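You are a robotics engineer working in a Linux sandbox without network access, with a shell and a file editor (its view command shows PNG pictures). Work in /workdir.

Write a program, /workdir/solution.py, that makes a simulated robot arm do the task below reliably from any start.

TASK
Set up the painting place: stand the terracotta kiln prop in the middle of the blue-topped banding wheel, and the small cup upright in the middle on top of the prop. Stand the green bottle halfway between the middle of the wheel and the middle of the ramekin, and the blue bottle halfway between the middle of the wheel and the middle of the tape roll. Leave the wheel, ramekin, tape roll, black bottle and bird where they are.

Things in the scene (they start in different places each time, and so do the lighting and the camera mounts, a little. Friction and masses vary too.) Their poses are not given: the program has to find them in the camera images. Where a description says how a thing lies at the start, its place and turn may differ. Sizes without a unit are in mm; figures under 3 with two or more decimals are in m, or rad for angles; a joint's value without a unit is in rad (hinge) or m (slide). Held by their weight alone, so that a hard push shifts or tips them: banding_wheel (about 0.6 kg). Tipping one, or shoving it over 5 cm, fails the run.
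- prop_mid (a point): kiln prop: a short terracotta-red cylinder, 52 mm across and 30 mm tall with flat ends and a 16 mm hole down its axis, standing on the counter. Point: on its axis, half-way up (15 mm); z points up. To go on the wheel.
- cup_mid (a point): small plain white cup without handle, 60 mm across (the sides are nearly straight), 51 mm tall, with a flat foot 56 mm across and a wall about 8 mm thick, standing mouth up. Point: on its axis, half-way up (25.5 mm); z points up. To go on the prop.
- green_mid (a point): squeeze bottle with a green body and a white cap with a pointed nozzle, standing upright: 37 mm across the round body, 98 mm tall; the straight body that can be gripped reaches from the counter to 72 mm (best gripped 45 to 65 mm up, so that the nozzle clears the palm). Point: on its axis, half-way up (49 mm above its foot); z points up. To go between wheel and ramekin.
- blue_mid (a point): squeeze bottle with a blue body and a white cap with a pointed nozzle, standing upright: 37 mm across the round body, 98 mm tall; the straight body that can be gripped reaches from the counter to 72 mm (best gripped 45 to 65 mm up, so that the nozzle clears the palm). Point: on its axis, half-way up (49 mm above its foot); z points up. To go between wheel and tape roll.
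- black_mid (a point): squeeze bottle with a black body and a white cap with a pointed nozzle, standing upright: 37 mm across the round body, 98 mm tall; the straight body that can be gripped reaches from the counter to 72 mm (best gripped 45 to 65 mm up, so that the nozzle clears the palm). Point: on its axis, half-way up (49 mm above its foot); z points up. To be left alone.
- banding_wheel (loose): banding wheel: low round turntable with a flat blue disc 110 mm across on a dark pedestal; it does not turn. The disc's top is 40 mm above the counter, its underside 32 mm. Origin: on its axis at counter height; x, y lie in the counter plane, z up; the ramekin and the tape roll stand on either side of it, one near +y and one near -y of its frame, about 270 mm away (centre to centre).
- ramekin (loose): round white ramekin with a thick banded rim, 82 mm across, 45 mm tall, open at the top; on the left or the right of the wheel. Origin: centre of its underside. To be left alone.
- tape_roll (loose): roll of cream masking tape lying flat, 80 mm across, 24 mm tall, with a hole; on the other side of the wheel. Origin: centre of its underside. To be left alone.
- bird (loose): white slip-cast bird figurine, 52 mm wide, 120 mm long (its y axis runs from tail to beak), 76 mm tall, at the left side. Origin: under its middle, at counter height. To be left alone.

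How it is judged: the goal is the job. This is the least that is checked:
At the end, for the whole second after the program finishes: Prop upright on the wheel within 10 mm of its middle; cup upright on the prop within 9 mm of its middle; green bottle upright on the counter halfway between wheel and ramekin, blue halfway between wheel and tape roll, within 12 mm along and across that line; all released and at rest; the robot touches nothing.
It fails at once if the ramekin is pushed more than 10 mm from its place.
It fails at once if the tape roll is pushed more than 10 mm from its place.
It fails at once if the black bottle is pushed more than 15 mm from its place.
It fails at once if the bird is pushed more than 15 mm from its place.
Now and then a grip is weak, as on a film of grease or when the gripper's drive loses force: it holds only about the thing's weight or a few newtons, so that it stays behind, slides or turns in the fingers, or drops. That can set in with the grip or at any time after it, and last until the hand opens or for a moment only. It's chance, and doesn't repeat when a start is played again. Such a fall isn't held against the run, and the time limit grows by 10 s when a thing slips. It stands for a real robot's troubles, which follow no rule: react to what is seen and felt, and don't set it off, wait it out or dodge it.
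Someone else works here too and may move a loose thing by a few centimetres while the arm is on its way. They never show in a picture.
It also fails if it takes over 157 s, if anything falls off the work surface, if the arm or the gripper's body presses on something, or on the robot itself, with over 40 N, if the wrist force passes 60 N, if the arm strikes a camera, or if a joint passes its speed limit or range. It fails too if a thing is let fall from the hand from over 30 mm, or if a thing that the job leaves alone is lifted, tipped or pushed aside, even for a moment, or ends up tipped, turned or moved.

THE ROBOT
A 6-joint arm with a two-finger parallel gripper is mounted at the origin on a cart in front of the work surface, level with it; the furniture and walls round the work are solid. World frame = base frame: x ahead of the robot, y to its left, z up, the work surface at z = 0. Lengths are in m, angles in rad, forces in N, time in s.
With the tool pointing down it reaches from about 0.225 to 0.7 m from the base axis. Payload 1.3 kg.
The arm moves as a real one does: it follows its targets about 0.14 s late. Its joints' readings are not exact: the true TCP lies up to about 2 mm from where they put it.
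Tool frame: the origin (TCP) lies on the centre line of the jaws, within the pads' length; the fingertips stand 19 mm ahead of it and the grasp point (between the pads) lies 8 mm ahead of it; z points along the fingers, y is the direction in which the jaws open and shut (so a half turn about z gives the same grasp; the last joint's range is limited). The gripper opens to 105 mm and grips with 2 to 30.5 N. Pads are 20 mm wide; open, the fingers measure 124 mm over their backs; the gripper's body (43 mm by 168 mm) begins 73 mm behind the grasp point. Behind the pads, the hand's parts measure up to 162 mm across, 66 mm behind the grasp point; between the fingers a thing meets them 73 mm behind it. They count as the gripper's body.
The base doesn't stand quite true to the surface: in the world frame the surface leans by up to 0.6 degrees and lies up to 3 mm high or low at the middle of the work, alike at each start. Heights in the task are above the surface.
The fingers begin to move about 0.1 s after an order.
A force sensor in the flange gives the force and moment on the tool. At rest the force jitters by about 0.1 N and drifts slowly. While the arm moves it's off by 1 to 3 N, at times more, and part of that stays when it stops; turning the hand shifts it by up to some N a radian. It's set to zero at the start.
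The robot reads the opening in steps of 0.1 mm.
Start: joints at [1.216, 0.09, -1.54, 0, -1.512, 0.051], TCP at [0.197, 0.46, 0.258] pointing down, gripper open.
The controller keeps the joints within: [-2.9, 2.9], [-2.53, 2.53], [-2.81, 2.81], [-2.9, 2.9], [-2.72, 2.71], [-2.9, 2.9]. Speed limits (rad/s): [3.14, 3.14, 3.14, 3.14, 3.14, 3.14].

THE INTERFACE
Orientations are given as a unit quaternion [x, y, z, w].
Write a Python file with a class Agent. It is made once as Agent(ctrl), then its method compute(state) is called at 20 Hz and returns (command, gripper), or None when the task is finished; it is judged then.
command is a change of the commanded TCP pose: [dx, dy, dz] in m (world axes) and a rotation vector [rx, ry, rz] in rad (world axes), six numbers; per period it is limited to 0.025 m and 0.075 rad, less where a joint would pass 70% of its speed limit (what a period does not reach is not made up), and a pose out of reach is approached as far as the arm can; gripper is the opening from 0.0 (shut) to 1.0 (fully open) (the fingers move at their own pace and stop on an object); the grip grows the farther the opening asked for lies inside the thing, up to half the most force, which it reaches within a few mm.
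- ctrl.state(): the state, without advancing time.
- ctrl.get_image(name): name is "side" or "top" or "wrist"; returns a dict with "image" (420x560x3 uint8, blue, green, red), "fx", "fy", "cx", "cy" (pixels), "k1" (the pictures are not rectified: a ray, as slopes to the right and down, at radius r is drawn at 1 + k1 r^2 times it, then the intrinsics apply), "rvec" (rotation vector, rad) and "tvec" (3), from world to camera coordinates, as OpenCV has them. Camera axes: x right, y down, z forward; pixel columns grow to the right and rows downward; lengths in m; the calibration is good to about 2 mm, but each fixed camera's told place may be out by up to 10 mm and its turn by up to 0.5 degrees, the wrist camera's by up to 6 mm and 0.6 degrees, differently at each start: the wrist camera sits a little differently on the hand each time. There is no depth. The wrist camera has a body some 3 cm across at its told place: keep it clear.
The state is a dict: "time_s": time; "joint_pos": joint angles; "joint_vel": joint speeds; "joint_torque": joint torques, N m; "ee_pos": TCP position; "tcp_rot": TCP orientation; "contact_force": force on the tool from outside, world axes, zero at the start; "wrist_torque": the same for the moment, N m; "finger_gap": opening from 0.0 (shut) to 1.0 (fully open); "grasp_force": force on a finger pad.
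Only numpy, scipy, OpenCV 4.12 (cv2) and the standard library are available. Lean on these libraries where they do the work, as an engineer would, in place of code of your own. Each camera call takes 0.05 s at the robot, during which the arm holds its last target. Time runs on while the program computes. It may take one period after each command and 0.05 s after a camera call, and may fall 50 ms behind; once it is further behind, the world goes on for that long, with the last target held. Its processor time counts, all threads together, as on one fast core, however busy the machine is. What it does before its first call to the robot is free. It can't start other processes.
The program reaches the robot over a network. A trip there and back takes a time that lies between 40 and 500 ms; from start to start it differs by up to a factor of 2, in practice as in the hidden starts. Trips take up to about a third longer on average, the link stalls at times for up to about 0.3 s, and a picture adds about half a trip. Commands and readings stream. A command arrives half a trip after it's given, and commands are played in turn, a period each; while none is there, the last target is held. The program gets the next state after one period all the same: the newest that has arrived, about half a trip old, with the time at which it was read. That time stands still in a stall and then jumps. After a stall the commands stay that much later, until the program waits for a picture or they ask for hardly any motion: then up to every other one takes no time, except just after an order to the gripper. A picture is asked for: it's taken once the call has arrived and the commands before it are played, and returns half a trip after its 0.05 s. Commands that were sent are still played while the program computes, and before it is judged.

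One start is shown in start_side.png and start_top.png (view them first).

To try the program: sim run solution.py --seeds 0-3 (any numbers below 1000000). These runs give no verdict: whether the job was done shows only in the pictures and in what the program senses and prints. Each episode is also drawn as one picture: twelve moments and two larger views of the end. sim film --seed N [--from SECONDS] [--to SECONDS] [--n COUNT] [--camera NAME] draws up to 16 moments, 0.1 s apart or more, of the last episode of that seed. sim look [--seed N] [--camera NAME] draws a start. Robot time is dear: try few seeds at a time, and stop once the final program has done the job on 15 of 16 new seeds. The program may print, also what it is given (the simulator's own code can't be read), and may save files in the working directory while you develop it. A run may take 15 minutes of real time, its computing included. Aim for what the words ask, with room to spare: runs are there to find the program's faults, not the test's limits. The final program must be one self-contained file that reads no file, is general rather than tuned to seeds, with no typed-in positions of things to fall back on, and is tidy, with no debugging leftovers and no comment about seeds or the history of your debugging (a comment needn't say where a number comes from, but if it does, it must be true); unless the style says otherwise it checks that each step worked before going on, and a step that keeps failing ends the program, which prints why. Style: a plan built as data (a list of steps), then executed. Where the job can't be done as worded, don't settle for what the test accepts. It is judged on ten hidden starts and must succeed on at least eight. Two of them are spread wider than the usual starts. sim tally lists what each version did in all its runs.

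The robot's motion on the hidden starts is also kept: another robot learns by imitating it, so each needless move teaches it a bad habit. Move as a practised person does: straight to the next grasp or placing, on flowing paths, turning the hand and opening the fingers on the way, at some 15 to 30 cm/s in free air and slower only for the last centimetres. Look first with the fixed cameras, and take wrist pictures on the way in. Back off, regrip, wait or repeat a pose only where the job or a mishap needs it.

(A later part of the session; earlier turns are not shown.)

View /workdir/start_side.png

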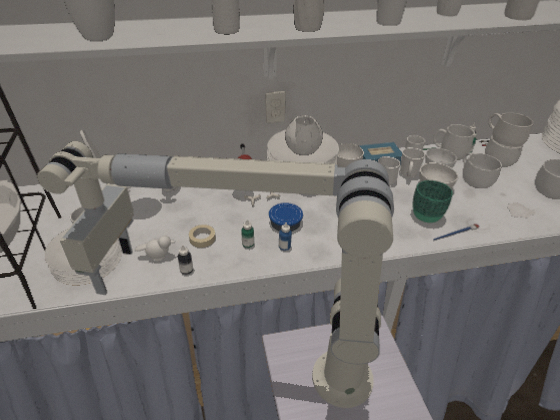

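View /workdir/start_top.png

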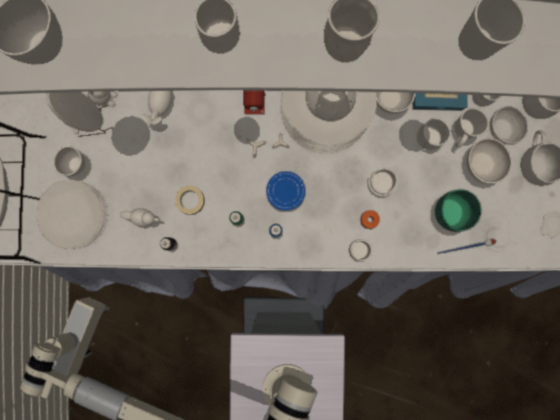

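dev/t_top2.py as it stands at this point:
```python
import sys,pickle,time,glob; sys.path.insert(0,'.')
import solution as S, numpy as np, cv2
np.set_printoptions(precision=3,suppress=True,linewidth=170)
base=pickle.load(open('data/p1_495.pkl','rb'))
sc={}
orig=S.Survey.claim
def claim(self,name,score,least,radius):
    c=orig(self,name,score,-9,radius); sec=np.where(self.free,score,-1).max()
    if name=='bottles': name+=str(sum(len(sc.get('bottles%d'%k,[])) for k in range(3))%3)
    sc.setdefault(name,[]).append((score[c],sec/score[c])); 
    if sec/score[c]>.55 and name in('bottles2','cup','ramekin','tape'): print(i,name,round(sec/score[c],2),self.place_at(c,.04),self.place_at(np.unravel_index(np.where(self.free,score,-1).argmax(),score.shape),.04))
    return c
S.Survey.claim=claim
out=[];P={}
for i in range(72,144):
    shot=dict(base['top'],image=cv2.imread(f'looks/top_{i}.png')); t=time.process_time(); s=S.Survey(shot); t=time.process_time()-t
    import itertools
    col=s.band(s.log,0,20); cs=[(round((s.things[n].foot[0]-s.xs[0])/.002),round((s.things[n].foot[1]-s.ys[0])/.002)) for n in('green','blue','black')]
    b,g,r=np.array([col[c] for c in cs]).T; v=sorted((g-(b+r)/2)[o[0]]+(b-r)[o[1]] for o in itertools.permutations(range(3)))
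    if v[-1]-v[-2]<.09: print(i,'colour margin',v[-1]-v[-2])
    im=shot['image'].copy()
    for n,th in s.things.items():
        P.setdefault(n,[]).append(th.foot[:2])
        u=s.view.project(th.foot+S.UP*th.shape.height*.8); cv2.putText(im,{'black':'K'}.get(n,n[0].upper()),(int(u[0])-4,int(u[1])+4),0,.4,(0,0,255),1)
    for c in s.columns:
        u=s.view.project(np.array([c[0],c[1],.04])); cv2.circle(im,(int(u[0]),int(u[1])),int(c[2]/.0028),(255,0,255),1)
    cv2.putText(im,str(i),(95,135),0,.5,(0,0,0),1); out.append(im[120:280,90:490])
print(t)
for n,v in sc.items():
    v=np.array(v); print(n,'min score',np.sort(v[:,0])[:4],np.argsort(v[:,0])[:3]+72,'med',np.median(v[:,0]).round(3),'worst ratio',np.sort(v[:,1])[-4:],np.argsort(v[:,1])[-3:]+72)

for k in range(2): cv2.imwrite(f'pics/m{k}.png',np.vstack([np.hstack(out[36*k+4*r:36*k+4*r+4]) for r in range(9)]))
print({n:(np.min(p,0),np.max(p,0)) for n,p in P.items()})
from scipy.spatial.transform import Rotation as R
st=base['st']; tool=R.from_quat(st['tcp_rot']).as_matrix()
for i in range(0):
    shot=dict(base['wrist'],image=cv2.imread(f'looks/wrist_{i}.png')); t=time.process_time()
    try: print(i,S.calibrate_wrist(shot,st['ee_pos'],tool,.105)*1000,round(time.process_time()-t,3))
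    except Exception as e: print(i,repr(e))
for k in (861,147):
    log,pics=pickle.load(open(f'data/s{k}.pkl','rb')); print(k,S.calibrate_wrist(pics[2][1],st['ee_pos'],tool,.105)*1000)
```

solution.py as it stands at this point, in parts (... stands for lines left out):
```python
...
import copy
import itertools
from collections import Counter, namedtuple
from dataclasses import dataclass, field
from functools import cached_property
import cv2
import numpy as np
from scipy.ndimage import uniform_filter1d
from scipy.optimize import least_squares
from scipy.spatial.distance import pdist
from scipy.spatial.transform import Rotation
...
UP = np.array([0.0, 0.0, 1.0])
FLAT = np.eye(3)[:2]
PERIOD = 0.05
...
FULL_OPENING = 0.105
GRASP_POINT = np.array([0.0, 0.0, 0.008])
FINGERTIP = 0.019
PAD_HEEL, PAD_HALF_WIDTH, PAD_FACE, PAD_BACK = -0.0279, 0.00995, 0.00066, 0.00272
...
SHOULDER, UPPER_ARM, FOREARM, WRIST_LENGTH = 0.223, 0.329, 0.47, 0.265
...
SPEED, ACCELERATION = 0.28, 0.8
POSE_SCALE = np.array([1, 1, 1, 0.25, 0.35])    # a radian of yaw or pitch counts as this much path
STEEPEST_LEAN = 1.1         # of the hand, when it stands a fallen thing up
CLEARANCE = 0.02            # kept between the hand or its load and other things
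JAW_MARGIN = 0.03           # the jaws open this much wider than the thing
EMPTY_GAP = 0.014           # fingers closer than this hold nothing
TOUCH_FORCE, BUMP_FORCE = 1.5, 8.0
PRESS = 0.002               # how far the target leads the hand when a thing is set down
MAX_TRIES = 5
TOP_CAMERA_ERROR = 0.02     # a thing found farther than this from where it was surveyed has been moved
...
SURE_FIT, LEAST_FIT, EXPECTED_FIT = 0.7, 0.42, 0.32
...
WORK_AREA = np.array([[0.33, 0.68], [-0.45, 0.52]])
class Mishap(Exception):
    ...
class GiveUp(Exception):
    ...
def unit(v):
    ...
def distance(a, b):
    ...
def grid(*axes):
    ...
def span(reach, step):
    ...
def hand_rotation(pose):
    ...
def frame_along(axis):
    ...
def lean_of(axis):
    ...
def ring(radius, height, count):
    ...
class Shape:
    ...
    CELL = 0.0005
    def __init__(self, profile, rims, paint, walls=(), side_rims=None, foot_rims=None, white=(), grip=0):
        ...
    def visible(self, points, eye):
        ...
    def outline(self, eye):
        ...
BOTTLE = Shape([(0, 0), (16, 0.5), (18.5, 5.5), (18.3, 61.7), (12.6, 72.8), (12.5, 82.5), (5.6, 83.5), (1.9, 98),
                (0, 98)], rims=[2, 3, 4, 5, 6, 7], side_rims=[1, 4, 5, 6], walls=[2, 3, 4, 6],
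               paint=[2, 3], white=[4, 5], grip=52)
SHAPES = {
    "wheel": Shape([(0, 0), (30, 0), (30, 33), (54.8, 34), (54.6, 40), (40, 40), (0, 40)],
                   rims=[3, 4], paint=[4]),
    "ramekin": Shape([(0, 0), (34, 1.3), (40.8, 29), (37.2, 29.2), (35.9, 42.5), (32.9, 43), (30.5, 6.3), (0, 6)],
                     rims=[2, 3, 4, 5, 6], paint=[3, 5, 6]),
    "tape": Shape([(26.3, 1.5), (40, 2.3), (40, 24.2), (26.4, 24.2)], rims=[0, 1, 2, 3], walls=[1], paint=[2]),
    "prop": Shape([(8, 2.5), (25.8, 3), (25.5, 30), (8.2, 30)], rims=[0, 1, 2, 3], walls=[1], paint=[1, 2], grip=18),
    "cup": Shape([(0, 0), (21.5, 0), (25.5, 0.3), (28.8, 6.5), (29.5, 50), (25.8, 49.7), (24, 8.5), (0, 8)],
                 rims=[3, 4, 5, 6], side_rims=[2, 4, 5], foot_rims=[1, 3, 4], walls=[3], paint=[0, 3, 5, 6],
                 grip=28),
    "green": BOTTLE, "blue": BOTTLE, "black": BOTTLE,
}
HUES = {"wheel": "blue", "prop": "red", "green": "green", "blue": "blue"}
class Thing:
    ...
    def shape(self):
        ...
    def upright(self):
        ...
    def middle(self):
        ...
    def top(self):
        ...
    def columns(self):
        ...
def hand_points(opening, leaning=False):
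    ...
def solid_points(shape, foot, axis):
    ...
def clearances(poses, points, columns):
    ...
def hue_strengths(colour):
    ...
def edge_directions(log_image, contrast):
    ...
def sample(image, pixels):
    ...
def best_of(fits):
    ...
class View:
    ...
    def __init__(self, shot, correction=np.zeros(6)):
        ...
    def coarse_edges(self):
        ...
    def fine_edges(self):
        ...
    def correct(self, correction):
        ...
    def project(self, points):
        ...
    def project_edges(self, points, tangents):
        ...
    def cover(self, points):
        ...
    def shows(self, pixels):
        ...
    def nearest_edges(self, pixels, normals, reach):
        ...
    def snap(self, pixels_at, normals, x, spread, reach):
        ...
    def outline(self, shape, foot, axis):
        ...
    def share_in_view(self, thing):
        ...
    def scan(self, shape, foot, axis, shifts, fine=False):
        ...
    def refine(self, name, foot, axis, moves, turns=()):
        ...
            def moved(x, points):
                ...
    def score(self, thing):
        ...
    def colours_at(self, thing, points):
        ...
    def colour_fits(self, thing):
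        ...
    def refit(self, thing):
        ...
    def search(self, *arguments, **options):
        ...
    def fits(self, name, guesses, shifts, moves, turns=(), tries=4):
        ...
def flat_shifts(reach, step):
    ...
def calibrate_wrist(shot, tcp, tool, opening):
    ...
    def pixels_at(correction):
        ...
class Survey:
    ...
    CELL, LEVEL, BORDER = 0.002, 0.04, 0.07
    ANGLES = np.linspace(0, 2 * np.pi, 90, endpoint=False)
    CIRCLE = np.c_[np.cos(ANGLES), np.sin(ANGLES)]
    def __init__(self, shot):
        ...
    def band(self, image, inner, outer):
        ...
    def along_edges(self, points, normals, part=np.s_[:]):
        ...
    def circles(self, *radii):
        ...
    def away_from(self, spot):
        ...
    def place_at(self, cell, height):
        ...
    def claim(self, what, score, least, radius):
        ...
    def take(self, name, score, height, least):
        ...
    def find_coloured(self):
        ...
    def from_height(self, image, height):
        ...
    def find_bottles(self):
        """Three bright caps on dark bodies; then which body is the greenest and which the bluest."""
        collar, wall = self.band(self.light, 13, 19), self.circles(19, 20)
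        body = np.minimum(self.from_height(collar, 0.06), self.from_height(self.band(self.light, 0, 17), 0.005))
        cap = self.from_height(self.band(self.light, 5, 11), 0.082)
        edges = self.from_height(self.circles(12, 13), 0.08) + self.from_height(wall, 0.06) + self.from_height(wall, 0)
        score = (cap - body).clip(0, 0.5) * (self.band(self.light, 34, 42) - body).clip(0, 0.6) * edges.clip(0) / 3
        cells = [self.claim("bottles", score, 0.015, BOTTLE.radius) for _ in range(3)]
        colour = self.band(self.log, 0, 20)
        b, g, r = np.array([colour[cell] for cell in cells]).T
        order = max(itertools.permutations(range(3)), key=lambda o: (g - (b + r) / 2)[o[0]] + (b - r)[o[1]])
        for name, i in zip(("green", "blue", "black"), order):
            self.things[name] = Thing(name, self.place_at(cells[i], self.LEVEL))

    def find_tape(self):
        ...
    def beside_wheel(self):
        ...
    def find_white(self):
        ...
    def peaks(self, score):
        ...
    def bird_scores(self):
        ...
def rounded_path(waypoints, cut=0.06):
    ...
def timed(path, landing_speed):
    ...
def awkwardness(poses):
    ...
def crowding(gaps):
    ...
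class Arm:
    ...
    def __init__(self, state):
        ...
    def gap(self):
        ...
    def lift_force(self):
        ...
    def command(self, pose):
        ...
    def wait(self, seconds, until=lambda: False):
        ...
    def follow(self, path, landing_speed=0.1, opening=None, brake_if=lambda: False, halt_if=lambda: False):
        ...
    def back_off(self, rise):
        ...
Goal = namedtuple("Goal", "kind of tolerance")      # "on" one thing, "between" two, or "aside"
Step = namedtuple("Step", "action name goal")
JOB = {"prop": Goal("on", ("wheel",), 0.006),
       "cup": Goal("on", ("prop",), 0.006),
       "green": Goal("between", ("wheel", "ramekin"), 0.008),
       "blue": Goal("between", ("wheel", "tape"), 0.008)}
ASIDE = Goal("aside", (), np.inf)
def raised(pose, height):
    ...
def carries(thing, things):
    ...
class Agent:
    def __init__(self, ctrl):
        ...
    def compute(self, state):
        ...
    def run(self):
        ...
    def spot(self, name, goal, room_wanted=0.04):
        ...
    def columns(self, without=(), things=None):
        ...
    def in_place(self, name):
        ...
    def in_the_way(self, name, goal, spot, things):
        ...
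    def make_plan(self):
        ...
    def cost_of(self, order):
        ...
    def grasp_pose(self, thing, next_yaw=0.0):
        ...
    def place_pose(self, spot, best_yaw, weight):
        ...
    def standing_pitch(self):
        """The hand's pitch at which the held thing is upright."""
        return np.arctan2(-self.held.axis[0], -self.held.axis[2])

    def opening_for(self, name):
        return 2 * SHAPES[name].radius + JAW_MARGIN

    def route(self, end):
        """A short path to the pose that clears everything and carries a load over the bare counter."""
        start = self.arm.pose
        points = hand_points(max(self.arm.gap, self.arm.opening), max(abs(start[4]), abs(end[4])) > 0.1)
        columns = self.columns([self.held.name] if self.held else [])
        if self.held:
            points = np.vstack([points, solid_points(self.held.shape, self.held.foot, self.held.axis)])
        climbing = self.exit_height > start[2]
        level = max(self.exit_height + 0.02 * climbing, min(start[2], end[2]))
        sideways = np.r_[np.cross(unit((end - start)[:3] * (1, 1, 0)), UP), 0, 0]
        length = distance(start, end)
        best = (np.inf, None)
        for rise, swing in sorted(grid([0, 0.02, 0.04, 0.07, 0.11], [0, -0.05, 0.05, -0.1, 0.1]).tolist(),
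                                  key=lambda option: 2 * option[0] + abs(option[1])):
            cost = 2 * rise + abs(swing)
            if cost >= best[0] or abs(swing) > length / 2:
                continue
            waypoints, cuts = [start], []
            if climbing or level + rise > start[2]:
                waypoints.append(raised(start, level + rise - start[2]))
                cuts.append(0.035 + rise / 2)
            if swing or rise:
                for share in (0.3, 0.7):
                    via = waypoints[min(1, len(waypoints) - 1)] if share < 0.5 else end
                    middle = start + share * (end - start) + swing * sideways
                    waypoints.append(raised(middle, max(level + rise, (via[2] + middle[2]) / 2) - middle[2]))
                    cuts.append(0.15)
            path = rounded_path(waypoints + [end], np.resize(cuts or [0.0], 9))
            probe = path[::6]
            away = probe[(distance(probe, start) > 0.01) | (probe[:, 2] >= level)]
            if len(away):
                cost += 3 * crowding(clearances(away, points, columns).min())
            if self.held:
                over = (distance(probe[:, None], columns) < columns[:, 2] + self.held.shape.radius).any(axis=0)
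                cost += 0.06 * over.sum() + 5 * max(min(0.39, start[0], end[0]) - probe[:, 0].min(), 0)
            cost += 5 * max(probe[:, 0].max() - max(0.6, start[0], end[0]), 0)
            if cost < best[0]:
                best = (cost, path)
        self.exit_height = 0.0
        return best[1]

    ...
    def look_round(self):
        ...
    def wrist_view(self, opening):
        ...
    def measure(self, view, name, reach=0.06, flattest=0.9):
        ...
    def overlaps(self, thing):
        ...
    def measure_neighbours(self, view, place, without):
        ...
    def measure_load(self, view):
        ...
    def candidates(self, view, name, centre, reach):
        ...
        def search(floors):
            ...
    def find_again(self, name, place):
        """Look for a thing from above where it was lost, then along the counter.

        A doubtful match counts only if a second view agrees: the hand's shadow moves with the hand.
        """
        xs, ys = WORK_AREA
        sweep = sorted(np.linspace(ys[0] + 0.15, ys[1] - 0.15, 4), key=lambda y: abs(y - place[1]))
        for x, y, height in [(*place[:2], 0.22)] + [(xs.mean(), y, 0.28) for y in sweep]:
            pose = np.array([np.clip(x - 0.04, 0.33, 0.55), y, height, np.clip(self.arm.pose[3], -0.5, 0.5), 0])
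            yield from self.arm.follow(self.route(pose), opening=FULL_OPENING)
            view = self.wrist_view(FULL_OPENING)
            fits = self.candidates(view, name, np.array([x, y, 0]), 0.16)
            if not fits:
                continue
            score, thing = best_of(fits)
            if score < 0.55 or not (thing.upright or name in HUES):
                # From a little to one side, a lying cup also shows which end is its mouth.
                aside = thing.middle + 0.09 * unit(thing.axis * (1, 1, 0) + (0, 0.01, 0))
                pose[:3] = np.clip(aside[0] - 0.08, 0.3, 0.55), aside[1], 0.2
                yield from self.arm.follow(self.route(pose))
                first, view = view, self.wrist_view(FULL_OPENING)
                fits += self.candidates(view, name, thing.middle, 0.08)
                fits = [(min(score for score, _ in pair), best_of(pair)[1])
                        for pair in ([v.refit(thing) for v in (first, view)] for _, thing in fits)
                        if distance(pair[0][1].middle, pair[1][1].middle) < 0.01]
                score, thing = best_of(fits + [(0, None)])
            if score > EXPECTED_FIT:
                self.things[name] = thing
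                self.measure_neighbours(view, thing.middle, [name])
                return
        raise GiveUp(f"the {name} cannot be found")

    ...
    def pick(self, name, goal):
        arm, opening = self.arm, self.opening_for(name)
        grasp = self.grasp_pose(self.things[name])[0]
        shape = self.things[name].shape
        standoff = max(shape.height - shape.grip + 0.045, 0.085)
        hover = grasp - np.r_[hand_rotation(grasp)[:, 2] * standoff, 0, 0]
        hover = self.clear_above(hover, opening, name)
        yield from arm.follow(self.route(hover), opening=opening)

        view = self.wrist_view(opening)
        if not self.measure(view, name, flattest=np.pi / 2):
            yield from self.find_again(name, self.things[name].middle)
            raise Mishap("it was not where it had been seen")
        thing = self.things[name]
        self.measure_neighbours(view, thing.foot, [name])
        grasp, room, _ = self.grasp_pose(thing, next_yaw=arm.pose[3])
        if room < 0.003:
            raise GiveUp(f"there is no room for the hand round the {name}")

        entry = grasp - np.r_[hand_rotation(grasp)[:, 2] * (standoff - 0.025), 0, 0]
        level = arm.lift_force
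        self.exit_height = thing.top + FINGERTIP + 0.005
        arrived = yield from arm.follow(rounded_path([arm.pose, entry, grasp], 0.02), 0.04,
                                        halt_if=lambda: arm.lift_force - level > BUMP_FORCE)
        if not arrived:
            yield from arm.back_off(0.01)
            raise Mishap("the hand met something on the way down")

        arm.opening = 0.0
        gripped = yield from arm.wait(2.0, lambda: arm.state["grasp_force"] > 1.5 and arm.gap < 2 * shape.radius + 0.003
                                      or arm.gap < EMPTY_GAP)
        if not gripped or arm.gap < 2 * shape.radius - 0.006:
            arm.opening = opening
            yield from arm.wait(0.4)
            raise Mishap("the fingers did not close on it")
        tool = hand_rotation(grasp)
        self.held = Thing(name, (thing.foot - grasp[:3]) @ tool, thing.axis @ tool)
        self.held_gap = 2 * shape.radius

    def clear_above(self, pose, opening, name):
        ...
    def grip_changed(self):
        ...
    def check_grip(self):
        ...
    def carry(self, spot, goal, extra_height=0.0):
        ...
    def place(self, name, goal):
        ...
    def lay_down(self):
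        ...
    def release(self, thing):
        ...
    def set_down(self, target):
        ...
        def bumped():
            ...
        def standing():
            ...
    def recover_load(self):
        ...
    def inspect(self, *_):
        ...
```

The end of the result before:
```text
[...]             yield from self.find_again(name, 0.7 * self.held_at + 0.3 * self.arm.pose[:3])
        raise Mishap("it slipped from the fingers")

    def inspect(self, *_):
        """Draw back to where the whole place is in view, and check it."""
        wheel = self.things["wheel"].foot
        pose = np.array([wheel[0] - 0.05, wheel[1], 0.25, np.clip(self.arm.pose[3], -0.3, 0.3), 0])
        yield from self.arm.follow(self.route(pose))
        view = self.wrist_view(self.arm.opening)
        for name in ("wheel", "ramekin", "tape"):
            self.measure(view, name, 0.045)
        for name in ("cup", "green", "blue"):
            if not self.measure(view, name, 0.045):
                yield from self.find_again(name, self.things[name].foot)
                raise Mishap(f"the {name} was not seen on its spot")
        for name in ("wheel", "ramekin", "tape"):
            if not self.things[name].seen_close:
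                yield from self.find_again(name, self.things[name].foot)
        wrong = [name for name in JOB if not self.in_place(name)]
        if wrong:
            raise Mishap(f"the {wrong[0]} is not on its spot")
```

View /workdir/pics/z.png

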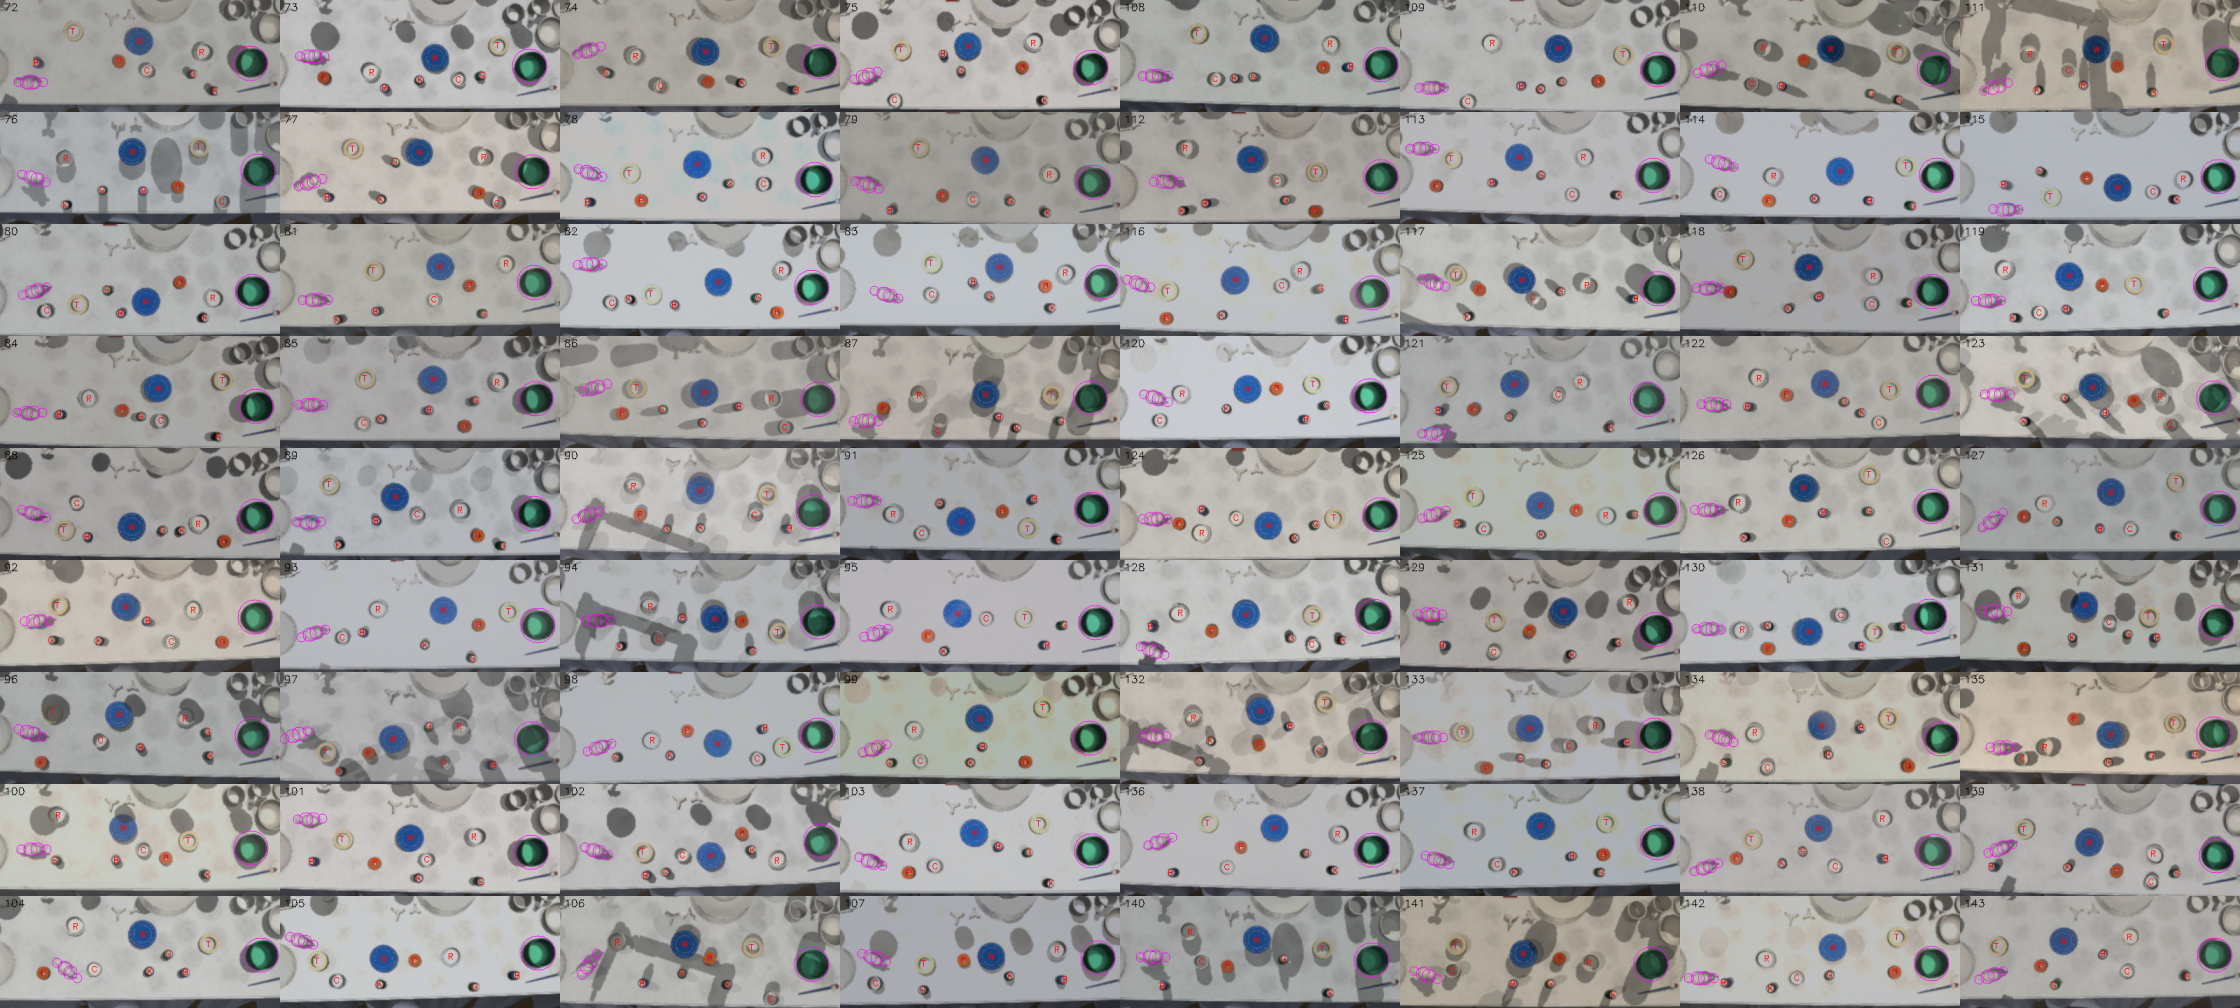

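```bash
cd /workdir; python3 - <<'E'
s=open('solution.py').read()
def rep(a,b):
    global s
    assert s.count(a)==1,a
    s=s.replace(a,b)
rep('''        colour = self.band(self.log, 0, 20)
        b, g, r = np.array([colour[cell] for cell in cells]).T
''','''        dark = (-self.light).clip(0.01) ** 2
        colour, weight = self.band(self.log * dark[..., None], 0, 20), self.band(dark, 0, 20)
        b, g, r = np.array([colour[cell] / weight[cell] for cell in cells]).T
''')
rep("    def route(self, end):","    def route(self, end, opening=0.0):")
rep("max(self.arm.gap, self.arm.opening), max(","max(self.arm.gap, self.arm.opening, opening), max(")
rep("self.route(hover), opening=opening","self.route(hover, opening), opening=opening")
rep("self.route(pose), opening=FULL","self.route(pose, FULL_OPENING), opening=FULL")
open('solution.py','w').write(s)
E
cat > dev/mock.py <<'E'
import sys,pickle,os,io,contextlib; sys.path.insert(0,'.')
import solution as S, numpy as np, cv2
from multiprocessing import Pool
np.set_printoptions(precision=3,suppress=True,linewidth=170)
base=pickle.load(open('data/p1_495.pkl','rb'))
class M(S.Agent):
    def look_round(s):
        v=S.Survey(dict(base['top'],image=cv2.imread(f'looks/top_{s.ctrl}.png'))); s.things,s.clutter=v.things,v.columns; s.start={n:t.foot.copy() for n,t in s.things.items()}
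        for t in s.things.values(): t.seen_close=True
        s.dk=min(S.distance(s.things['black'].foot,s.spot(n,S.JOB[n])) for n in('green','blue'))
    def wrist_view(s,o): return None
    def measure(s,*a,**k): return True
    def measure_neighbours(s,*a): pass
    def measure_load(s,v): pass
    def pick(s,n,g): s.cur=n; s.order.append(n[0]+('*' if g.kind=='aside' else '')); yield from super().pick(n,g)
def run(i):
    a=M(i); a.order=[]; a.cur=None; a.last=None; st=dict(base['st']); worst=(9,); n=0; yaw=0; L=0; P=[]
    buf=io.StringIO()
    with contextlib.redirect_stdout(buf):
      while True:
        o=a.compute(st)
        if o is None: break
        n+=1; yaw+=abs(o[0][5]); L+=np.linalg.norm(o[0][:3]); P.append(np.r_[a.arm.pose,np.linalg.norm(o[0][:3])*20,np.linalg.norm(o[0][3:])*20])
        gap=max(a.arm.opening,2*S.SHAPES[a.cur].radius) if a.arm.opening==0 else a.arm.opening
        st=dict(st,ee_pos=a.arm.pose[:3].copy(),finger_gap=gap/.105,grasp_force=15*(a.arm.opening==0))
        pts=S.hand_points(gap,True); cols=a.columns([a.cur]); c=S.clearances(a.arm.pose,pts,cols)[0]
        if a.held:
            cols=a.columns([a.cur,'wheel','prop'] if a.cur in('cup','prop') else [a.cur]); c=min(c,S.clearances(a.arm.pose,S.solid_points(a.held.shape,a.held.foot,a.held.axis),cols)[0])
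        if c<worst[0]: worst=(c,a.cur,bool(a.held),a.arm.pose.copy())
    P=np.array(P or [np.zeros(7)])
    return i,a.dk,worst,''.join(a.order),n/20,yaw,L,buf.getvalue().strip(),P.max(0),a.start
if __name__=='__main__':
    R=Pool(4).map(run,range(2,144))
    for r in R:
        if r[1]<.065 or r[2][0]<.009 or '*' in r[3] or 'set up' not in r[7] or r[5]>3.5: print(r[0],'black-spot %.3f'%r[1],np.round(r[2][0],4),r[2][1:],r[3],'T %.1f yaw %.1f L %.2f'%r[4:7],r[7][:60])
    print('T',np.percentile([r[4] for r in R],[0,50,100]),'yaw',np.percentile([r[5] for r in R],[0,50,100]),np.max([r[8] for r in R],0))
    old=pickle.load(open('data/st.pkl','rb')) if os.path.exists('data/st.pkl') else None
    pickle.dump([r[9] for r in R],open('data/st.pkl','wb'))
E
OMP_NUM_THREADS=1 python3 dev/mock.py; sed -i 's/col=s.band(s.log,0,20);/dk=(-s.light).clip(.01)**2; col=s.band(s.log*dk[...,None],0,20)\/s.band(dk,0,20)[...,None];/; s/<.09: print/<.075: print/; s/range(72,144)/range(2,144)/' dev/t_top2.py; OMP_NUM_THREADS=1 python3 dev/t_top2.py | grep margin
```

```text
2 black-spot 0.196 0.001 ('prop', True, array([0.612, 0.056, 0.06 , 0.298, 0.   ])) pgbc T 26.2 yaw 1.7 L 3.67 The painting place is set up.
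3 black-spot 0.180 0.001 ('prop', True, array([0.596, 0.016, 0.06 , 0.036, 0.   ])) gpbc T 27.1 yaw 2.2 L 3.85 The painting place is set up.
4 black-spot 0.134 0.001 ('prop', True, array([ 0.526,  0.006,  0.06 ,  0.211, -0.   ])) bpgc T 24.1 yaw 2.4 L 2.96 The painting place is set up.
5 black-spot 0.146 0.001 ('prop', True, array([0.516, 0.016, 0.06 , 0.385, 0.   ])) pcgb T 25.6 yaw 1.8 L 3.46 The painting place is set up.
6 black-spot 0.136 0.001 ('prop', True, array([ 0.594,  0.094,  0.06 , -0.051,  0.   ])) bpcg T 28.1 yaw 2.6 L 4.01 The painting place is set up.
7 black-spot 0.346 0.001 ('prop', True, array([ 0.564,  0.186,  0.06 ,  0.385, -0.   ])) pcgb T 25.3 yaw 2.3 L 3.32 The painting place is set up.
8 black-spot 0.284 0.001 ('prop', True, array([ 0.572, -0.004,  0.06 , -0.4  , -0.   ])) bpgc T 25.9 yaw 3.1 L 3.44 The painting place is set up.
9 black-spot 0.295 0.001 ('prop', True, array([ 0.608, -0.002,  0.06 , -0.051,  0.   ])) bpgc T 23.9 yaw 1.7 L 3.00 The painting place is set up.
10 black-spot 0.286 0.001 ('prop', True, array([ 0.602,  0.018,  0.06 , -0.051,  0.   ])) bpgc T 24.4 yaw 1.6 L 3.07 The painting place is set up.
11 black-spot 0.170 0.001 ('prop', True, array([ 0.552,  0.084,  0.06 , -0.051,  0.   ])) bpcg T 26.6 yaw 2.0 L 3.68 The painting place is set up.
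12 black-spot 0.110 0.001 ('prop', True, array([ 0.582,  0.06 ,  0.06 ,  0.298, -0.   ])) pbgc T 25.0 yaw 2.0 L 3.30 The painting place is set up.
13 black-spot 0.168 0.001 ('prop', True, array([0.584, 0.148, 0.06 , 0.56 , 0.   ])) pgbc T 25.8 yaw 1.6 L 3.44 The painting place is set up.
14 black-spot 0.148 0.001 ('prop', True, array([0.566, 0.022, 0.06 , 0.036, 0.   ])) bpgc T 24.7 yaw 2.5 L 3.15 The painting place is set up.
15 black-spot 0.235 0.001 ('prop', True, array([ 0.6  ,  0.02 ,  0.06 ,  0.036, -0.   ])) gpbc T 23.6 yaw 1.6 L 2.86 The painting place is set up.
16 black-spot 0.161 0.0005 ('prop', True, array([ 0.58 ,  0.098,  0.06 ,  0.298, -0.   ])) gbpc T 25.6 yaw 2.2 L 3.40 The painting place is set up.
17 black-spot 0.155 0.0005 ('prop', True, array([ 0.592,  0.1  ,  0.06 ,  0.385, -0.   ])) pcbg T 26.1 yaw 2.6 L 3.54 The painting place is set up.
18 black-spot 0.146 0.0005 ('prop', True, array([ 0.57 ,  0.012,  0.06 ,  0.298, -0.   ])) pgbc T 25.9 yaw 1.7 L 3.56 The painting place is set up.
19 black-spot 0.159 0.001 ('prop', True, array([ 0.582, -0.018,  0.06 , -0.226, -0.   ])) gpbc T 26.4 yaw 2.6 L 3.62 The painting place is set up.
20 black-spot 0.121 0.001 ('prop', True, array([ 0.568,  0.028,  0.06 ,  0.298, -0.   ])) pbcg T 24.9 yaw 1.6 L 3.27 The painting place is set up.
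21 black-spot 0.183 0.0005 ('prop', True, array([0.568, 0.036, 0.059, 0.036, 0.   ])) gbpc T 26.1 yaw 1.8 L 3.52 The painting place is set up.
22 black-spot 0.145 0.001 ('prop', True, array([ 0.53 ,  0.012,  0.06 ,  0.298, -0.   ])) pcbg T 25.7 yaw 3.2 L 3.37 The painting place is set up.
23 black-spot 0.173 0.001 ('prop', True, array([ 0.576, -0.016,  0.06 , -0.051,  0.   ])) bgpc T 24.8 yaw 2.6 L 3.13 The painting place is set up.
24 black-spot 0.255 0.001 ('prop', True, array([ 0.526, -0.052,  0.06 ,  0.472,  0.   ])) pbgc T 24.9 yaw 1.5 L 3.26 The painting place is set up.
25 black-spot 0.309 0.0005 ('prop', True, array([ 0.602, -0.01 ,  0.06 , -0.139,  0.   ])) bpgc T 24.6 yaw 2.7 L 3.07 The painting place is set up.
26 black-spot 0.257 0.001 ('prop', True, array([ 0.596,  0.004,  0.06 ,  0.298, -0.   ])) pgbc T 23.8 yaw 1.8 L 2.89 The painting place is set up.
27 black-spot 0.165 0.001 ('prop', True, array([0.614, 0.012, 0.06 , 0.211, 0.   ])) pbgc T 26.8 yaw 2.5 L 3.72 The painting place is set up.
28 black-spot 0.291 0.0005 ('prop', True, array([ 0.594,  0.032,  0.06 ,  0.298, -0.   ])) pgbc T 25.4 yaw 1.8 L 3.43 The painting place is set up.
29 black-spot 0.201 0.001 ('prop', True, array([ 0.536,  0.052,  0.06 , -0.051, -0.   ])) bgpc T 24.9 yaw 2.3 L 3.17 The painting place is set up.
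30 black-spot 0.165 0.0005 ('prop', True, array([ 0.562,  0.108,  0.06 , -0.051,  0.   ])) gpbc T 25.9 yaw 2.1 L 3.48 The painting place is set up.
31 black-spot 0.262 0.001 ('prop', True, array([0.578, 0.02 , 0.06 , 0.211, 0.   ])) pgbc T 25.9 yaw 1.8 L 3.54 The painting place is set up.
32 black-spot 0.047 9 ()  T 0.0 yaw 0.0 L 0.00 Stopped: a thing that must be left alone is in the way.
33 black-spot 0.135 0.001 ('prop', True, array([0.536, 0.054, 0.06 , 0.385, 0.   ])) pgcb T 25.2 yaw 1.9 L 3.35 The painting place is set up.
34 black-spot 0.166 0.001 ('prop', True, array([ 0.564,  0.002,  0.06 , -0.051,  0.   ])) pbgc T 26.8 yaw 2.8 L 3.66 The painting place is set up.
35 black-spot 0.131 0.0005 ('prop', True, array([ 0.482,  0.022,  0.06 , -0.313,  0.   ])) gbpc T 27.8 yaw 2.7 L 4.00 The painting place is set up.
36 black-spot 0.195 0.001 ('prop', True, array([ 0.562, -0.06 ,  0.06 ,  0.385,  0.   ])) pbcg T 24.8 yaw 1.6 L 3.22 The painting place is set up.
37 black-spot 0.241 0.0005 ('prop', True, array([ 0.572,  0.022,  0.06 , -0.051,  0.   ])) gpbc T 25.1 yaw 1.7 L 3.33 The painting place is set up.
38 black-spot 0.260 0.001 ('prop', True, array([0.51 , 0.05 , 0.06 , 0.123, 0.   ])) bpgc T 25.8 yaw 1.7 L 3.44 The painting place is set up.
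39 black-spot 0.128 0.001 ('prop', True, array([ 0.59 ,  0.008,  0.06 ,  0.298, -0.   ])) pbcg T 25.1 yaw 1.6 L 3.29 The painting place is set up.
40 black-spot 0.188 0.001 ('prop', True, array([ 0.522, -0.004,  0.06 ,  0.036, -0.   ])) gpcb T 25.9 yaw 3.2 L 3.32 The painting place is set up.
41 black-spot 0.170 0.001 ('prop', True, array([ 0.524,  0.016,  0.06 , -0.139, -0.   ])) bpgc T 26.9 yaw 2.3 L 3.77 The painting place is set up.
42 black-spot 0.154 0.001 ('prop', True, array([0.58 , 0.028, 0.06 , 0.56 , 0.   ])) pgbc T 26.3 yaw 1.6 L 3.60 The painting place is set up.
43 black-spot 0.291 0.001 ('prop', True, array([0.588, 0.07 , 0.06 , 0.123, 0.   ])) bpcg T 23.2 yaw 2.1 L 2.68 The painting place is set up.
44 black-spot 0.284 0.001 ('prop', True, array([ 0.582, -0.002,  0.06 ,  0.036,  0.   ])) gpcb T 26.5 yaw 2.1 L 3.66 The painting place is set up.
45 black-spot 0.288 0.001 ('prop', True, array([ 0.58 ,  0.04 ,  0.06 , -0.051,  0.   ])) pbgc T 23.8 yaw 2.1 L 2.88 The painting place is set up.
46 black-spot 0.132 0.001 ('prop', True, array([ 0.582, -0.06 ,  0.06 , -0.4  , -0.   ])) gbpc T 27.1 yaw 4.3 L 3.61 The painting place is set up.
47 black-spot 0.166 0.001 ('prop', True, array([0.558, 0.138, 0.06 , 0.298, 0.   ])) pgbc T 26.9 yaw 2.1 L 3.83 The painting place is set up.
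48 black-spot 0.121 0.0005 ('prop', True, array([0.526, 0.114, 0.059, 0.385, 0.   ])) pcbg T 27.6 yaw 3.7 L 3.87 The painting place is set up.
49 black-spot 0.224 0.0005 ('prop', True, array([ 0.572,  0.086,  0.06 ,  0.385, -0.   ])) pgbc T 24.6 yaw 1.4 L 3.18 The painting place is set up.
50 black-spot 0.194 0.001 ('prop', True, array([0.578, 0.06 , 0.06 , 0.036, 0.   ])) bgpc T 24.1 yaw 1.8 L 3.00 The painting place is set up.
51 black-spot 0.262 0.001 ('prop', True, array([ 0.592,  0.042,  0.06 , -0.139, -0.   ])) gpcb T 24.8 yaw 2.6 L 3.10 The painting place is set up.
52 black-spot 0.102 0.001 ('prop', True, array([ 0.548,  0.084,  0.06 ,  0.385, -0.   ])) pcgb T 26.0 yaw 1.9 L 3.51 The painting place is set up.
53 black-spot 0.123 0.0005 ('prop', True, array([ 0.59 ,  0.04 ,  0.06 ,  0.385, -0.   ])) pbcg T 26.2 yaw 2.0 L 3.58 The painting place is set up.
54 black-spot 0.143 0.001 ('prop', True, array([ 0.49 ,  0.136,  0.06 ,  0.385, -0.   ])) pgbc T 26.9 yaw 2.7 L 3.79 The painting place is set up.
55 black-spot 0.108 0.0005 ('prop', True, array([ 0.598, -0.01 ,  0.06 ,  0.036,  0.   ])) bpgc T 25.8 yaw 2.1 L 3.51 The painting place is set up.
56 black-spot 0.147 0.001 ('prop', True, array([ 0.538, -0.044,  0.06 ,  0.647,  0.   ])) pbcg T 27.3 yaw 1.9 L 3.88 The painting place is set up.
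57 black-spot 0.164 0.0005 ('prop', True, array([ 0.572,  0.1  ,  0.06 ,  0.036, -0.   ])) gbpc T 25.1 yaw 1.6 L 3.21 The painting place is set up.
58 black-spot 0.166 0.001 ('prop', True, array([0.578, 0.108, 0.06 , 0.123, 0.   ])) gpcb T 25.9 yaw 2.5 L 3.41 The painting place is set up.
59 black-spot 0.113 0.0005 ('prop', True, array([ 0.568,  0.066,  0.06 ,  0.385, -0.   ])) pbcg T 24.2 yaw 2.5 L 3.00 The painting place is set up.
60 black-spot 0.183 0.001 ('prop', True, array([ 0.536, -0.004,  0.06 ,  0.298, -0.   ])) pgbc T 26.1 yaw 3.0 L 3.50 The painting place is set up.
61 black-spot 0.173 0.001 ('prop', True, array([ 0.608, -0.008,  0.06 , -0.051,  0.   ])) gbpc T 24.2 yaw 1.6 L 3.08 The painting place is set up.
62 black-spot 0.173 0.001 ('prop', True, array([ 0.54 ,  0.022,  0.06 , -0.051,  0.   ])) bpgc T 24.4 yaw 1.7 L 3.10 The painting place is set up.
63 black-spot 0.172 0.001 ('prop', True, array([0.492, 0.11 , 0.06 , 0.56 , 0.   ])) pcbg T 26.6 yaw 4.1 L 3.58 The painting place is set up.
64 black-spot 0.135 0.0005 ('prop', True, array([ 0.498, -0.042,  0.059, -0.139, -0.   ])) bpcg T 26.9 yaw 2.9 L 3.73 The painting place is set up.
65 black-spot 0.186 0.001 ('prop', True, array([ 0.578,  0.086,  0.06 , -0.226, -0.   ])) gpbc T 26.2 yaw 4.4 L 3.43 The painting place is set up.
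66 black-spot 0.188 0.0005 ('prop', True, array([ 0.576, -0.072,  0.06 ,  0.211, -0.   ])) pgcb T 26.4 yaw 2.3 L 3.65 The painting place is set up.
67 black-spot 0.226 0.001 ('prop', True, array([ 0.576, -0.06 ,  0.06 , -0.051,  0.   ])) bgpc T 24.6 yaw 1.8 L 3.12 The painting place is set up.
68 black-spot 0.172 0.001 ('prop', True, array([ 0.552,  0.05 ,  0.06 , -0.051, -0.   ])) gpcb T 25.5 yaw 1.7 L 3.41 The painting place is set up.
69 black-spot 0.296 0.0005 ('prop', True, array([ 0.548, -0.052,  0.06 , -0.051,  0.   ])) gpbc T 24.1 yaw 1.8 L 3.00 The painting place is set up.
70 black-spot 0.329 0.001 ('prop', True, array([0.578, 0.094, 0.06 , 0.123, 0.   ])) pbgc T 24.1 yaw 1.4 L 3.09 The painting place is set up.
71 black-spot 0.168 0.0005 ('prop', True, array([ 0.602,  0.112,  0.06 ,  0.385, -0.   ])) pgbc T 25.8 yaw 1.9 L 3.52 The painting place is set up.
72 black-spot 0.241 0.001 ('prop', True, array([ 0.6  ,  0.018,  0.06 , -0.051,  0.   ])) bpgc T 23.6 yaw 1.6 L 2.83 The painting place is set up.
73 black-spot 0.085 0.0005 ('prop', True, array([ 0.534, -0.044,  0.06 ,  0.211, -0.   ])) pgbc T 25.5 yaw 2.6 L 3.37 The painting place is set up.
74 black-spot 0.133 0.0005 ('prop', True, array([ 0.558, -0.006,  0.06 ,  0.036,  0.   ])) gpcb T 25.2 yaw 1.8 L 3.30 The painting place is set up.
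75 black-spot 0.274 0.001 ('prop', True, array([ 0.582,  0.062,  0.06 ,  0.036, -0.   ])) gpbc T 25.1 yaw 2.7 L 3.15 The painting place is set up.
76 black-spot 0.232 0.001 ('prop', True, array([0.606, 0.046, 0.06 , 0.036, 0.   ])) gbpc T 25.3 yaw 1.5 L 3.38 The painting place is set up.
77 black-spot 0.194 0.001 ('prop', True, array([0.604, 0.018, 0.06 , 0.123, 0.   ])) bgpc T 25.4 yaw 2.4 L 3.34 The painting place is set up.
78 black-spot 0.182 0.0005 ('prop', True, array([ 0.556,  0.026,  0.06 ,  0.123, -0.   ])) bpgc T 23.9 yaw 1.7 L 2.96 The painting place is set up.
79 black-spot 0.209 0.001 ('prop', True, array([ 0.572, -0.006,  0.06 ,  0.036,  0.   ])) bpcg T 23.6 yaw 1.7 L 2.88 The painting place is set up.
80 black-spot 0.115 0.0005 ('prop', True, array([ 0.456, -0.008,  0.059, -0.051,  0.   ])) gpbc T 24.9 yaw 2.3 L 3.17 The painting place is set up.
81 black-spot 0.334 0.001 ('prop', True, array([ 0.596, -0.064,  0.06 , -0.051,  0.   ])) bgpc T 23.6 yaw 1.6 L 2.87 The painting place is set up.
82 black-spot 0.221 0.001 ('prop', True, array([ 0.534, -0.058,  0.06 , -0.051, -0.   ])) bgpc T 26.4 yaw 3.0 L 3.61 The painting place is set up.
83 black-spot 0.164 0.001 ('prop', True, array([ 0.592, -0.062,  0.06 , -0.051,  0.   ])) gpbc T 24.4 yaw 1.9 L 3.06 The painting place is set up.
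84 black-spot 0.228 0.0005 ('prop', True, array([ 0.556, -0.056,  0.06 ,  0.036,  0.   ])) bgpc T 24.1 yaw 2.3 L 2.96 The painting place is set up.
85 black-spot 0.172 0.001 ('prop', True, array([ 0.592, -0.038,  0.06 ,  0.211,  0.   ])) pbcg T 25.7 yaw 2.8 L 3.43 The painting place is set up.
86 black-spot 0.178 0.0005 ('prop', True, array([ 0.54 , -0.002,  0.06 ,  0.298, -0.   ])) pbgc T 25.1 yaw 1.6 L 3.34 The painting place is set up.
87 black-spot 0.133 0.001 ('prop', True, array([ 0.532, -0.008,  0.06 , -0.139, -0.   ])) pbgc T 25.2 yaw 2.6 L 3.22 The painting place is set up.
88 black-spot 0.064 0.0005 ('prop', True, array([ 0.452,  0.048,  0.06 , -0.051,  0.   ])) bgpc T 25.1 yaw 3.1 L 3.09 The painting place is set up.
89 black-spot 0.230 0.001 ('prop', True, array([0.57 , 0.112, 0.06 , 0.211, 0.   ])) bpcg T 27.1 yaw 2.4 L 3.79 The painting place is set up.
90 black-spot 0.196 0.0005 ('prop', True, array([0.596, 0.014, 0.06 , 0.036, 0.   ])) gpbc T 25.6 yaw 2.6 L 3.33 The painting place is set up.
91 black-spot 0.250 0.0005 ('prop', True, array([ 0.472,  0.09 ,  0.06 , -0.051,  0.   ])) bpgc T 24.4 yaw 2.3 L 2.96 The painting place is set up.
92 black-spot 0.142 0.001 ('prop', True, array([ 0.578,  0.074,  0.06 , -0.051,  0.   ])) gpcb T 26.9 yaw 2.0 L 3.81 The painting place is set up.
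93 black-spot 0.148 0.0005 ('prop', True, array([ 0.564, -0.078,  0.06 ,  0.036,  0.   ])) bpgc T 26.5 yaw 2.7 L 3.54 The painting place is set up.
94 black-spot 0.274 0.001 ('prop', True, array([ 0.53 , -0.042,  0.06 ,  0.298,  0.   ])) pbgc T 25.4 yaw 1.6 L 3.35 The painting place is set up.
95 black-spot 0.176 0.001 ('prop', True, array([ 0.552,  0.104,  0.06 ,  0.385, -0.   ])) pcbg T 26.5 yaw 3.4 L 3.61 The painting place is set up.
96 black-spot 0.271 0.001 ('prop', True, array([0.594, 0.098, 0.06 , 0.385, 0.   ])) pgbc T 24.1 yaw 1.4 L 3.09 The painting place is set up.
97 black-spot 0.123 0.001 ('prop', True, array([0.498, 0.122, 0.06 , 0.647, 0.   ])) pgcb T 25.4 yaw 2.1 L 3.29 The painting place is set up.
98 black-spot 0.077 0.001 ('prop', True, array([ 0.48 , -0.054,  0.06 ,  0.211,  0.   ])) pgcb T 25.4 yaw 2.1 L 3.43 The painting place is set up.
99 black-spot 0.177 0.001 ('prop', True, array([ 0.58 ,  0.016,  0.06 , -0.051,  0.   ])) gbpc T 24.6 yaw 1.7 L 3.15 The painting place is set up.
100 black-spot 0.252 0.0005 ('prop', True, array([0.59 , 0.082, 0.06 , 0.211, 0.   ])) gbpc T 24.1 yaw 2.4 L 2.92 The painting place is set up.
101 black-spot 0.186 0.001 ('prop', True, array([0.55 , 0.054, 0.06 , 0.123, 0.   ])) bpgc T 23.9 yaw 1.6 L 2.91 The painting place is set up.
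102 black-spot 0.040 9 ()  T 0.0 yaw 0.0 L 0.00 Stopped: a thing that must be left alone is in the way.
103 black-spot 0.271 0.0005 ('prop', True, array([ 0.57 ,  0.038,  0.06 ,  0.385, -0.   ])) pbgc T 23.6 yaw 1.6 L 2.87 The painting place is set up.
104 black-spot 0.170 0.001 ('prop', True, array([0.612, 0.004, 0.06 , 0.734, 0.   ])) pbgc T 25.3 yaw 3.6 L 3.18 The painting place is set up.
105 black-spot 0.154 0.001 ('prop', True, array([ 0.516,  0.158,  0.06 ,  0.298, -0.   ])) pgbc T 28.0 yaw 2.2 L 4.11 The painting place is set up.
106 black-spot 0.156 0.001 ('prop', True, array([0.572, 0.076, 0.06 , 0.036, 0.   ])) bpcg T 25.6 yaw 2.0 L 3.39 The painting place is set up.
107 black-spot 0.110 0.001 ('prop', True, array([ 0.524, -0.03 ,  0.06 , -0.4  , -0.   ])) gpbc T 27.9 yaw 3.2 L 3.98 The painting place is set up.
108 black-spot 0.169 0.001 ('prop', True, array([ 0.612, -0.002,  0.06 , -0.313,  0.   ])) gpbc T 28.0 yaw 5.1 L 3.86 The painting place is set up.
109 black-spot 0.180 0.0005 ('prop', True, array([ 0.572, -0.058,  0.06 , -0.051,  0.   ])) bpgc T 25.4 yaw 1.8 L 3.40 The painting place is set up.
110 black-spot 0.233 0.001 ('prop', True, array([ 0.57 , -0.028,  0.06 , -0.139, -0.   ])) bpgc T 26.0 yaw 2.2 L 3.54 The painting place is set up.
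111 black-spot 0.178 0.0005 ('prop', True, array([ 0.568,  0.03 ,  0.06 ,  0.123, -0.   ])) bpgc T 24.5 yaw 1.9 L 3.08 The painting place is set up.
112 black-spot 0.261 0.0005 ('prop', True, array([ 0.576,  0.05 ,  0.06 , -0.051, -0.   ])) bpcg T 26.0 yaw 2.0 L 3.50 The painting place is set up.
113 black-spot 0.299 0.001 ('prop', True, array([0.584, 0.098, 0.06 , 0.385, 0.   ])) pgcb T 23.4 yaw 1.4 L 2.84 The painting place is set up.
114 black-spot 0.101 0.001 ('prop', True, array([ 0.528, -0.064,  0.06 ,  0.211, -0.   ])) pbgc T 26.7 yaw 2.1 L 3.73 The painting place is set up.
115 black-spot 0.115 0.001 ('prop', True, array([ 0.464, -0.054,  0.06 , -0.051,  0.   ])) bpcg T 24.9 yaw 2.0 L 3.17 The painting place is set up.
116 black-spot 0.144 0.001 ('prop', True, array([0.542, 0.112, 0.06 , 0.385, 0.   ])) pcgb T 26.8 yaw 2.6 L 3.74 The painting place is set up.
117 black-spot 0.173 0.001 ('prop', True, array([ 0.542,  0.086,  0.06 ,  0.385, -0.   ])) pcgb T 25.8 yaw 4.5 L 3.24 The painting place is set up.
118 black-spot 0.187 -0.0117 ('prop', True, array([0.497, 0.373, 0.026, 0.629, 0.   ])) pgcb T 26.7 yaw 3.4 L 3.59 The painting place is set up.
119 black-spot 0.196 0.0005 ('prop', True, array([0.558, 0.136, 0.06 , 0.298, 0.   ])) pbgc T 25.8 yaw 2.2 L 3.48 The painting place is set up.
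120 black-spot 0.083 0.001 ('prop', True, array([0.554, 0.064, 0.06 , 0.472, 0.   ])) pbgc T 26.7 yaw 1.7 L 3.76 The painting place is set up.
121 black-spot 0.301 0.0005 ('prop', True, array([ 0.574,  0.118,  0.06 ,  0.123, -0.   ])) bpgc T 23.6 yaw 3.4 L 2.62 The painting place is set up.
122 black-spot 0.104 0.001 ('prop', True, array([ 0.574, -0.004,  0.06 , -0.139,  0.   ])) bgpc T 25.4 yaw 2.8 L 3.30 The painting place is set up.
123 black-spot 0.201 0.001 ('prop', True, array([0.56 , 0.044, 0.06 , 0.385, 0.   ])) pbgc T 25.3 yaw 1.7 L 3.40 The painting place is set up.
124 black-spot 0.073 0.0003 ('prop', True, array([0.464, 0.337, 0.026, 0.629, 0.   ])) pcgb T 25.8 yaw 2.7 L 3.42 The painting place is set up.
125 black-spot 0.159 0.001 ('prop', True, array([ 0.536,  0.014,  0.06 , -0.051,  0.   ])) bpcg T 25.9 yaw 3.5 L 3.38 The painting place is set up.
126 black-spot 0.194 0.0005 ('prop', True, array([ 0.606,  0.08 ,  0.06 ,  0.385, -0.   ])) pbcg T 26.1 yaw 1.7 L 3.57 The painting place is set up.
127 black-spot 0.232 0.001 ('prop', True, array([ 0.588, -0.028,  0.06 ,  0.56 ,  0.   ])) pgbc T 24.2 yaw 1.7 L 3.08 The painting place is set up.
128 black-spot 0.257 0.001 ('prop', True, array([0.548, 0.07 , 0.06 , 0.123, 0.   ])) bgpc T 25.8 yaw 2.9 L 3.41 The painting place is set up.
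129 black-spot 0.215 0.001 ('prop', True, array([ 0.56 , -0.078,  0.06 ,  0.036, -0.   ])) bpcg T 25.0 yaw 2.2 L 3.24 The painting place is set up.
130 black-spot 0.032 9 ()  T 0.0 yaw 0.0 L 0.00 Stopped: a thing that must be left alone is in the way.
131 black-spot 0.169 0.0005 ('prop', True, array([ 0.584,  0.076,  0.06 ,  0.385, -0.   ])) pcbg T 24.9 yaw 1.5 L 3.22 The painting place is set up.
132 black-spot 0.121 0.0005 ('prop', True, array([ 0.608,  0.014,  0.06 ,  0.036, -0.   ])) gpbc T 23.6 yaw 1.6 L 2.87 The painting place is set up.
133 black-spot 0.159 0.0005 ('prop', True, array([ 0.54 ,  0.056,  0.06 ,  0.385, -0.   ])) pbgc T 25.8 yaw 3.1 L 3.40 The painting place is set up.
134 black-spot 0.170 0.001 ('prop', True, array([ 0.55 ,  0.008,  0.06 , -0.051,  0.   ])) gbpc T 24.9 yaw 1.8 L 3.29 The painting place is set up.
135 black-spot 0.144 -0.0011 ('cup', True, array([ 0.422,  0.321,  0.036,  1.065, -0.   ])) pbgc T 26.5 yaw 4.2 L 3.51 The painting place is set up.
136 black-spot 0.187 0.001 ('prop', True, array([ 0.59 , -0.042,  0.06 ,  0.036,  0.   ])) bpcg T 23.4 yaw 1.5 L 2.85 The painting place is set up.
137 black-spot 0.173 0.001 ('prop', True, array([ 0.598,  0.014,  0.06 , -0.051,  0.   ])) bpgc T 26.1 yaw 2.4 L 3.53 The painting place is set up.
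138 black-spot 0.117 0.001 ('prop', True, array([0.588, 0.02 , 0.06 , 0.734, 0.   ])) pgbc T 25.5 yaw 2.7 L 3.31 The painting place is set up.
139 black-spot 0.134 0.0005 ('prop', True, array([0.532, 0.058, 0.059, 0.036, 0.   ])) bpgc T 25.2 yaw 1.9 L 3.30 The painting place is set up.
140 black-spot 0.244 0.001 ('prop', True, array([ 0.59 ,  0.028,  0.06 ,  0.036, -0.   ])) bgpc T 24.3 yaw 1.7 L 3.10 The painting place is set up.
141 black-spot 0.257 0.001 ('prop', True, array([0.534, 0.08 , 0.06 , 0.298, 0.   ])) pbcg T 24.3 yaw 1.9 L 3.10 The painting place is set up.
142 black-spot 0.177 0.001 ('prop', True, array([ 0.56 , -0.034,  0.06 , -0.313,  0.   ])) bpgc T 24.9 yaw 3.1 L 3.12 The painting place is set up.
143 black-spot 0.381 0.001 ('prop', True, array([ 0.584,  0.16 ,  0.06 ,  0.123, -0.   ])) gbpc T 23.9 yaw 1.6 L 3.02 The painting place is set up.
T [ 0.    25.375 28.1  ] yaw [0.    2.093 5.147] [0.634 0.467 0.257 1.763 0.    0.28  1.077]
71 colour margin 0.04401368
90 colour margin 0.067168444
100 colour margin 0.06485146
116 colour margin 0.054904133
121 colour margin 0.07420871
133 colour margin 0.07046598
138 colour margin 0.071077615
```

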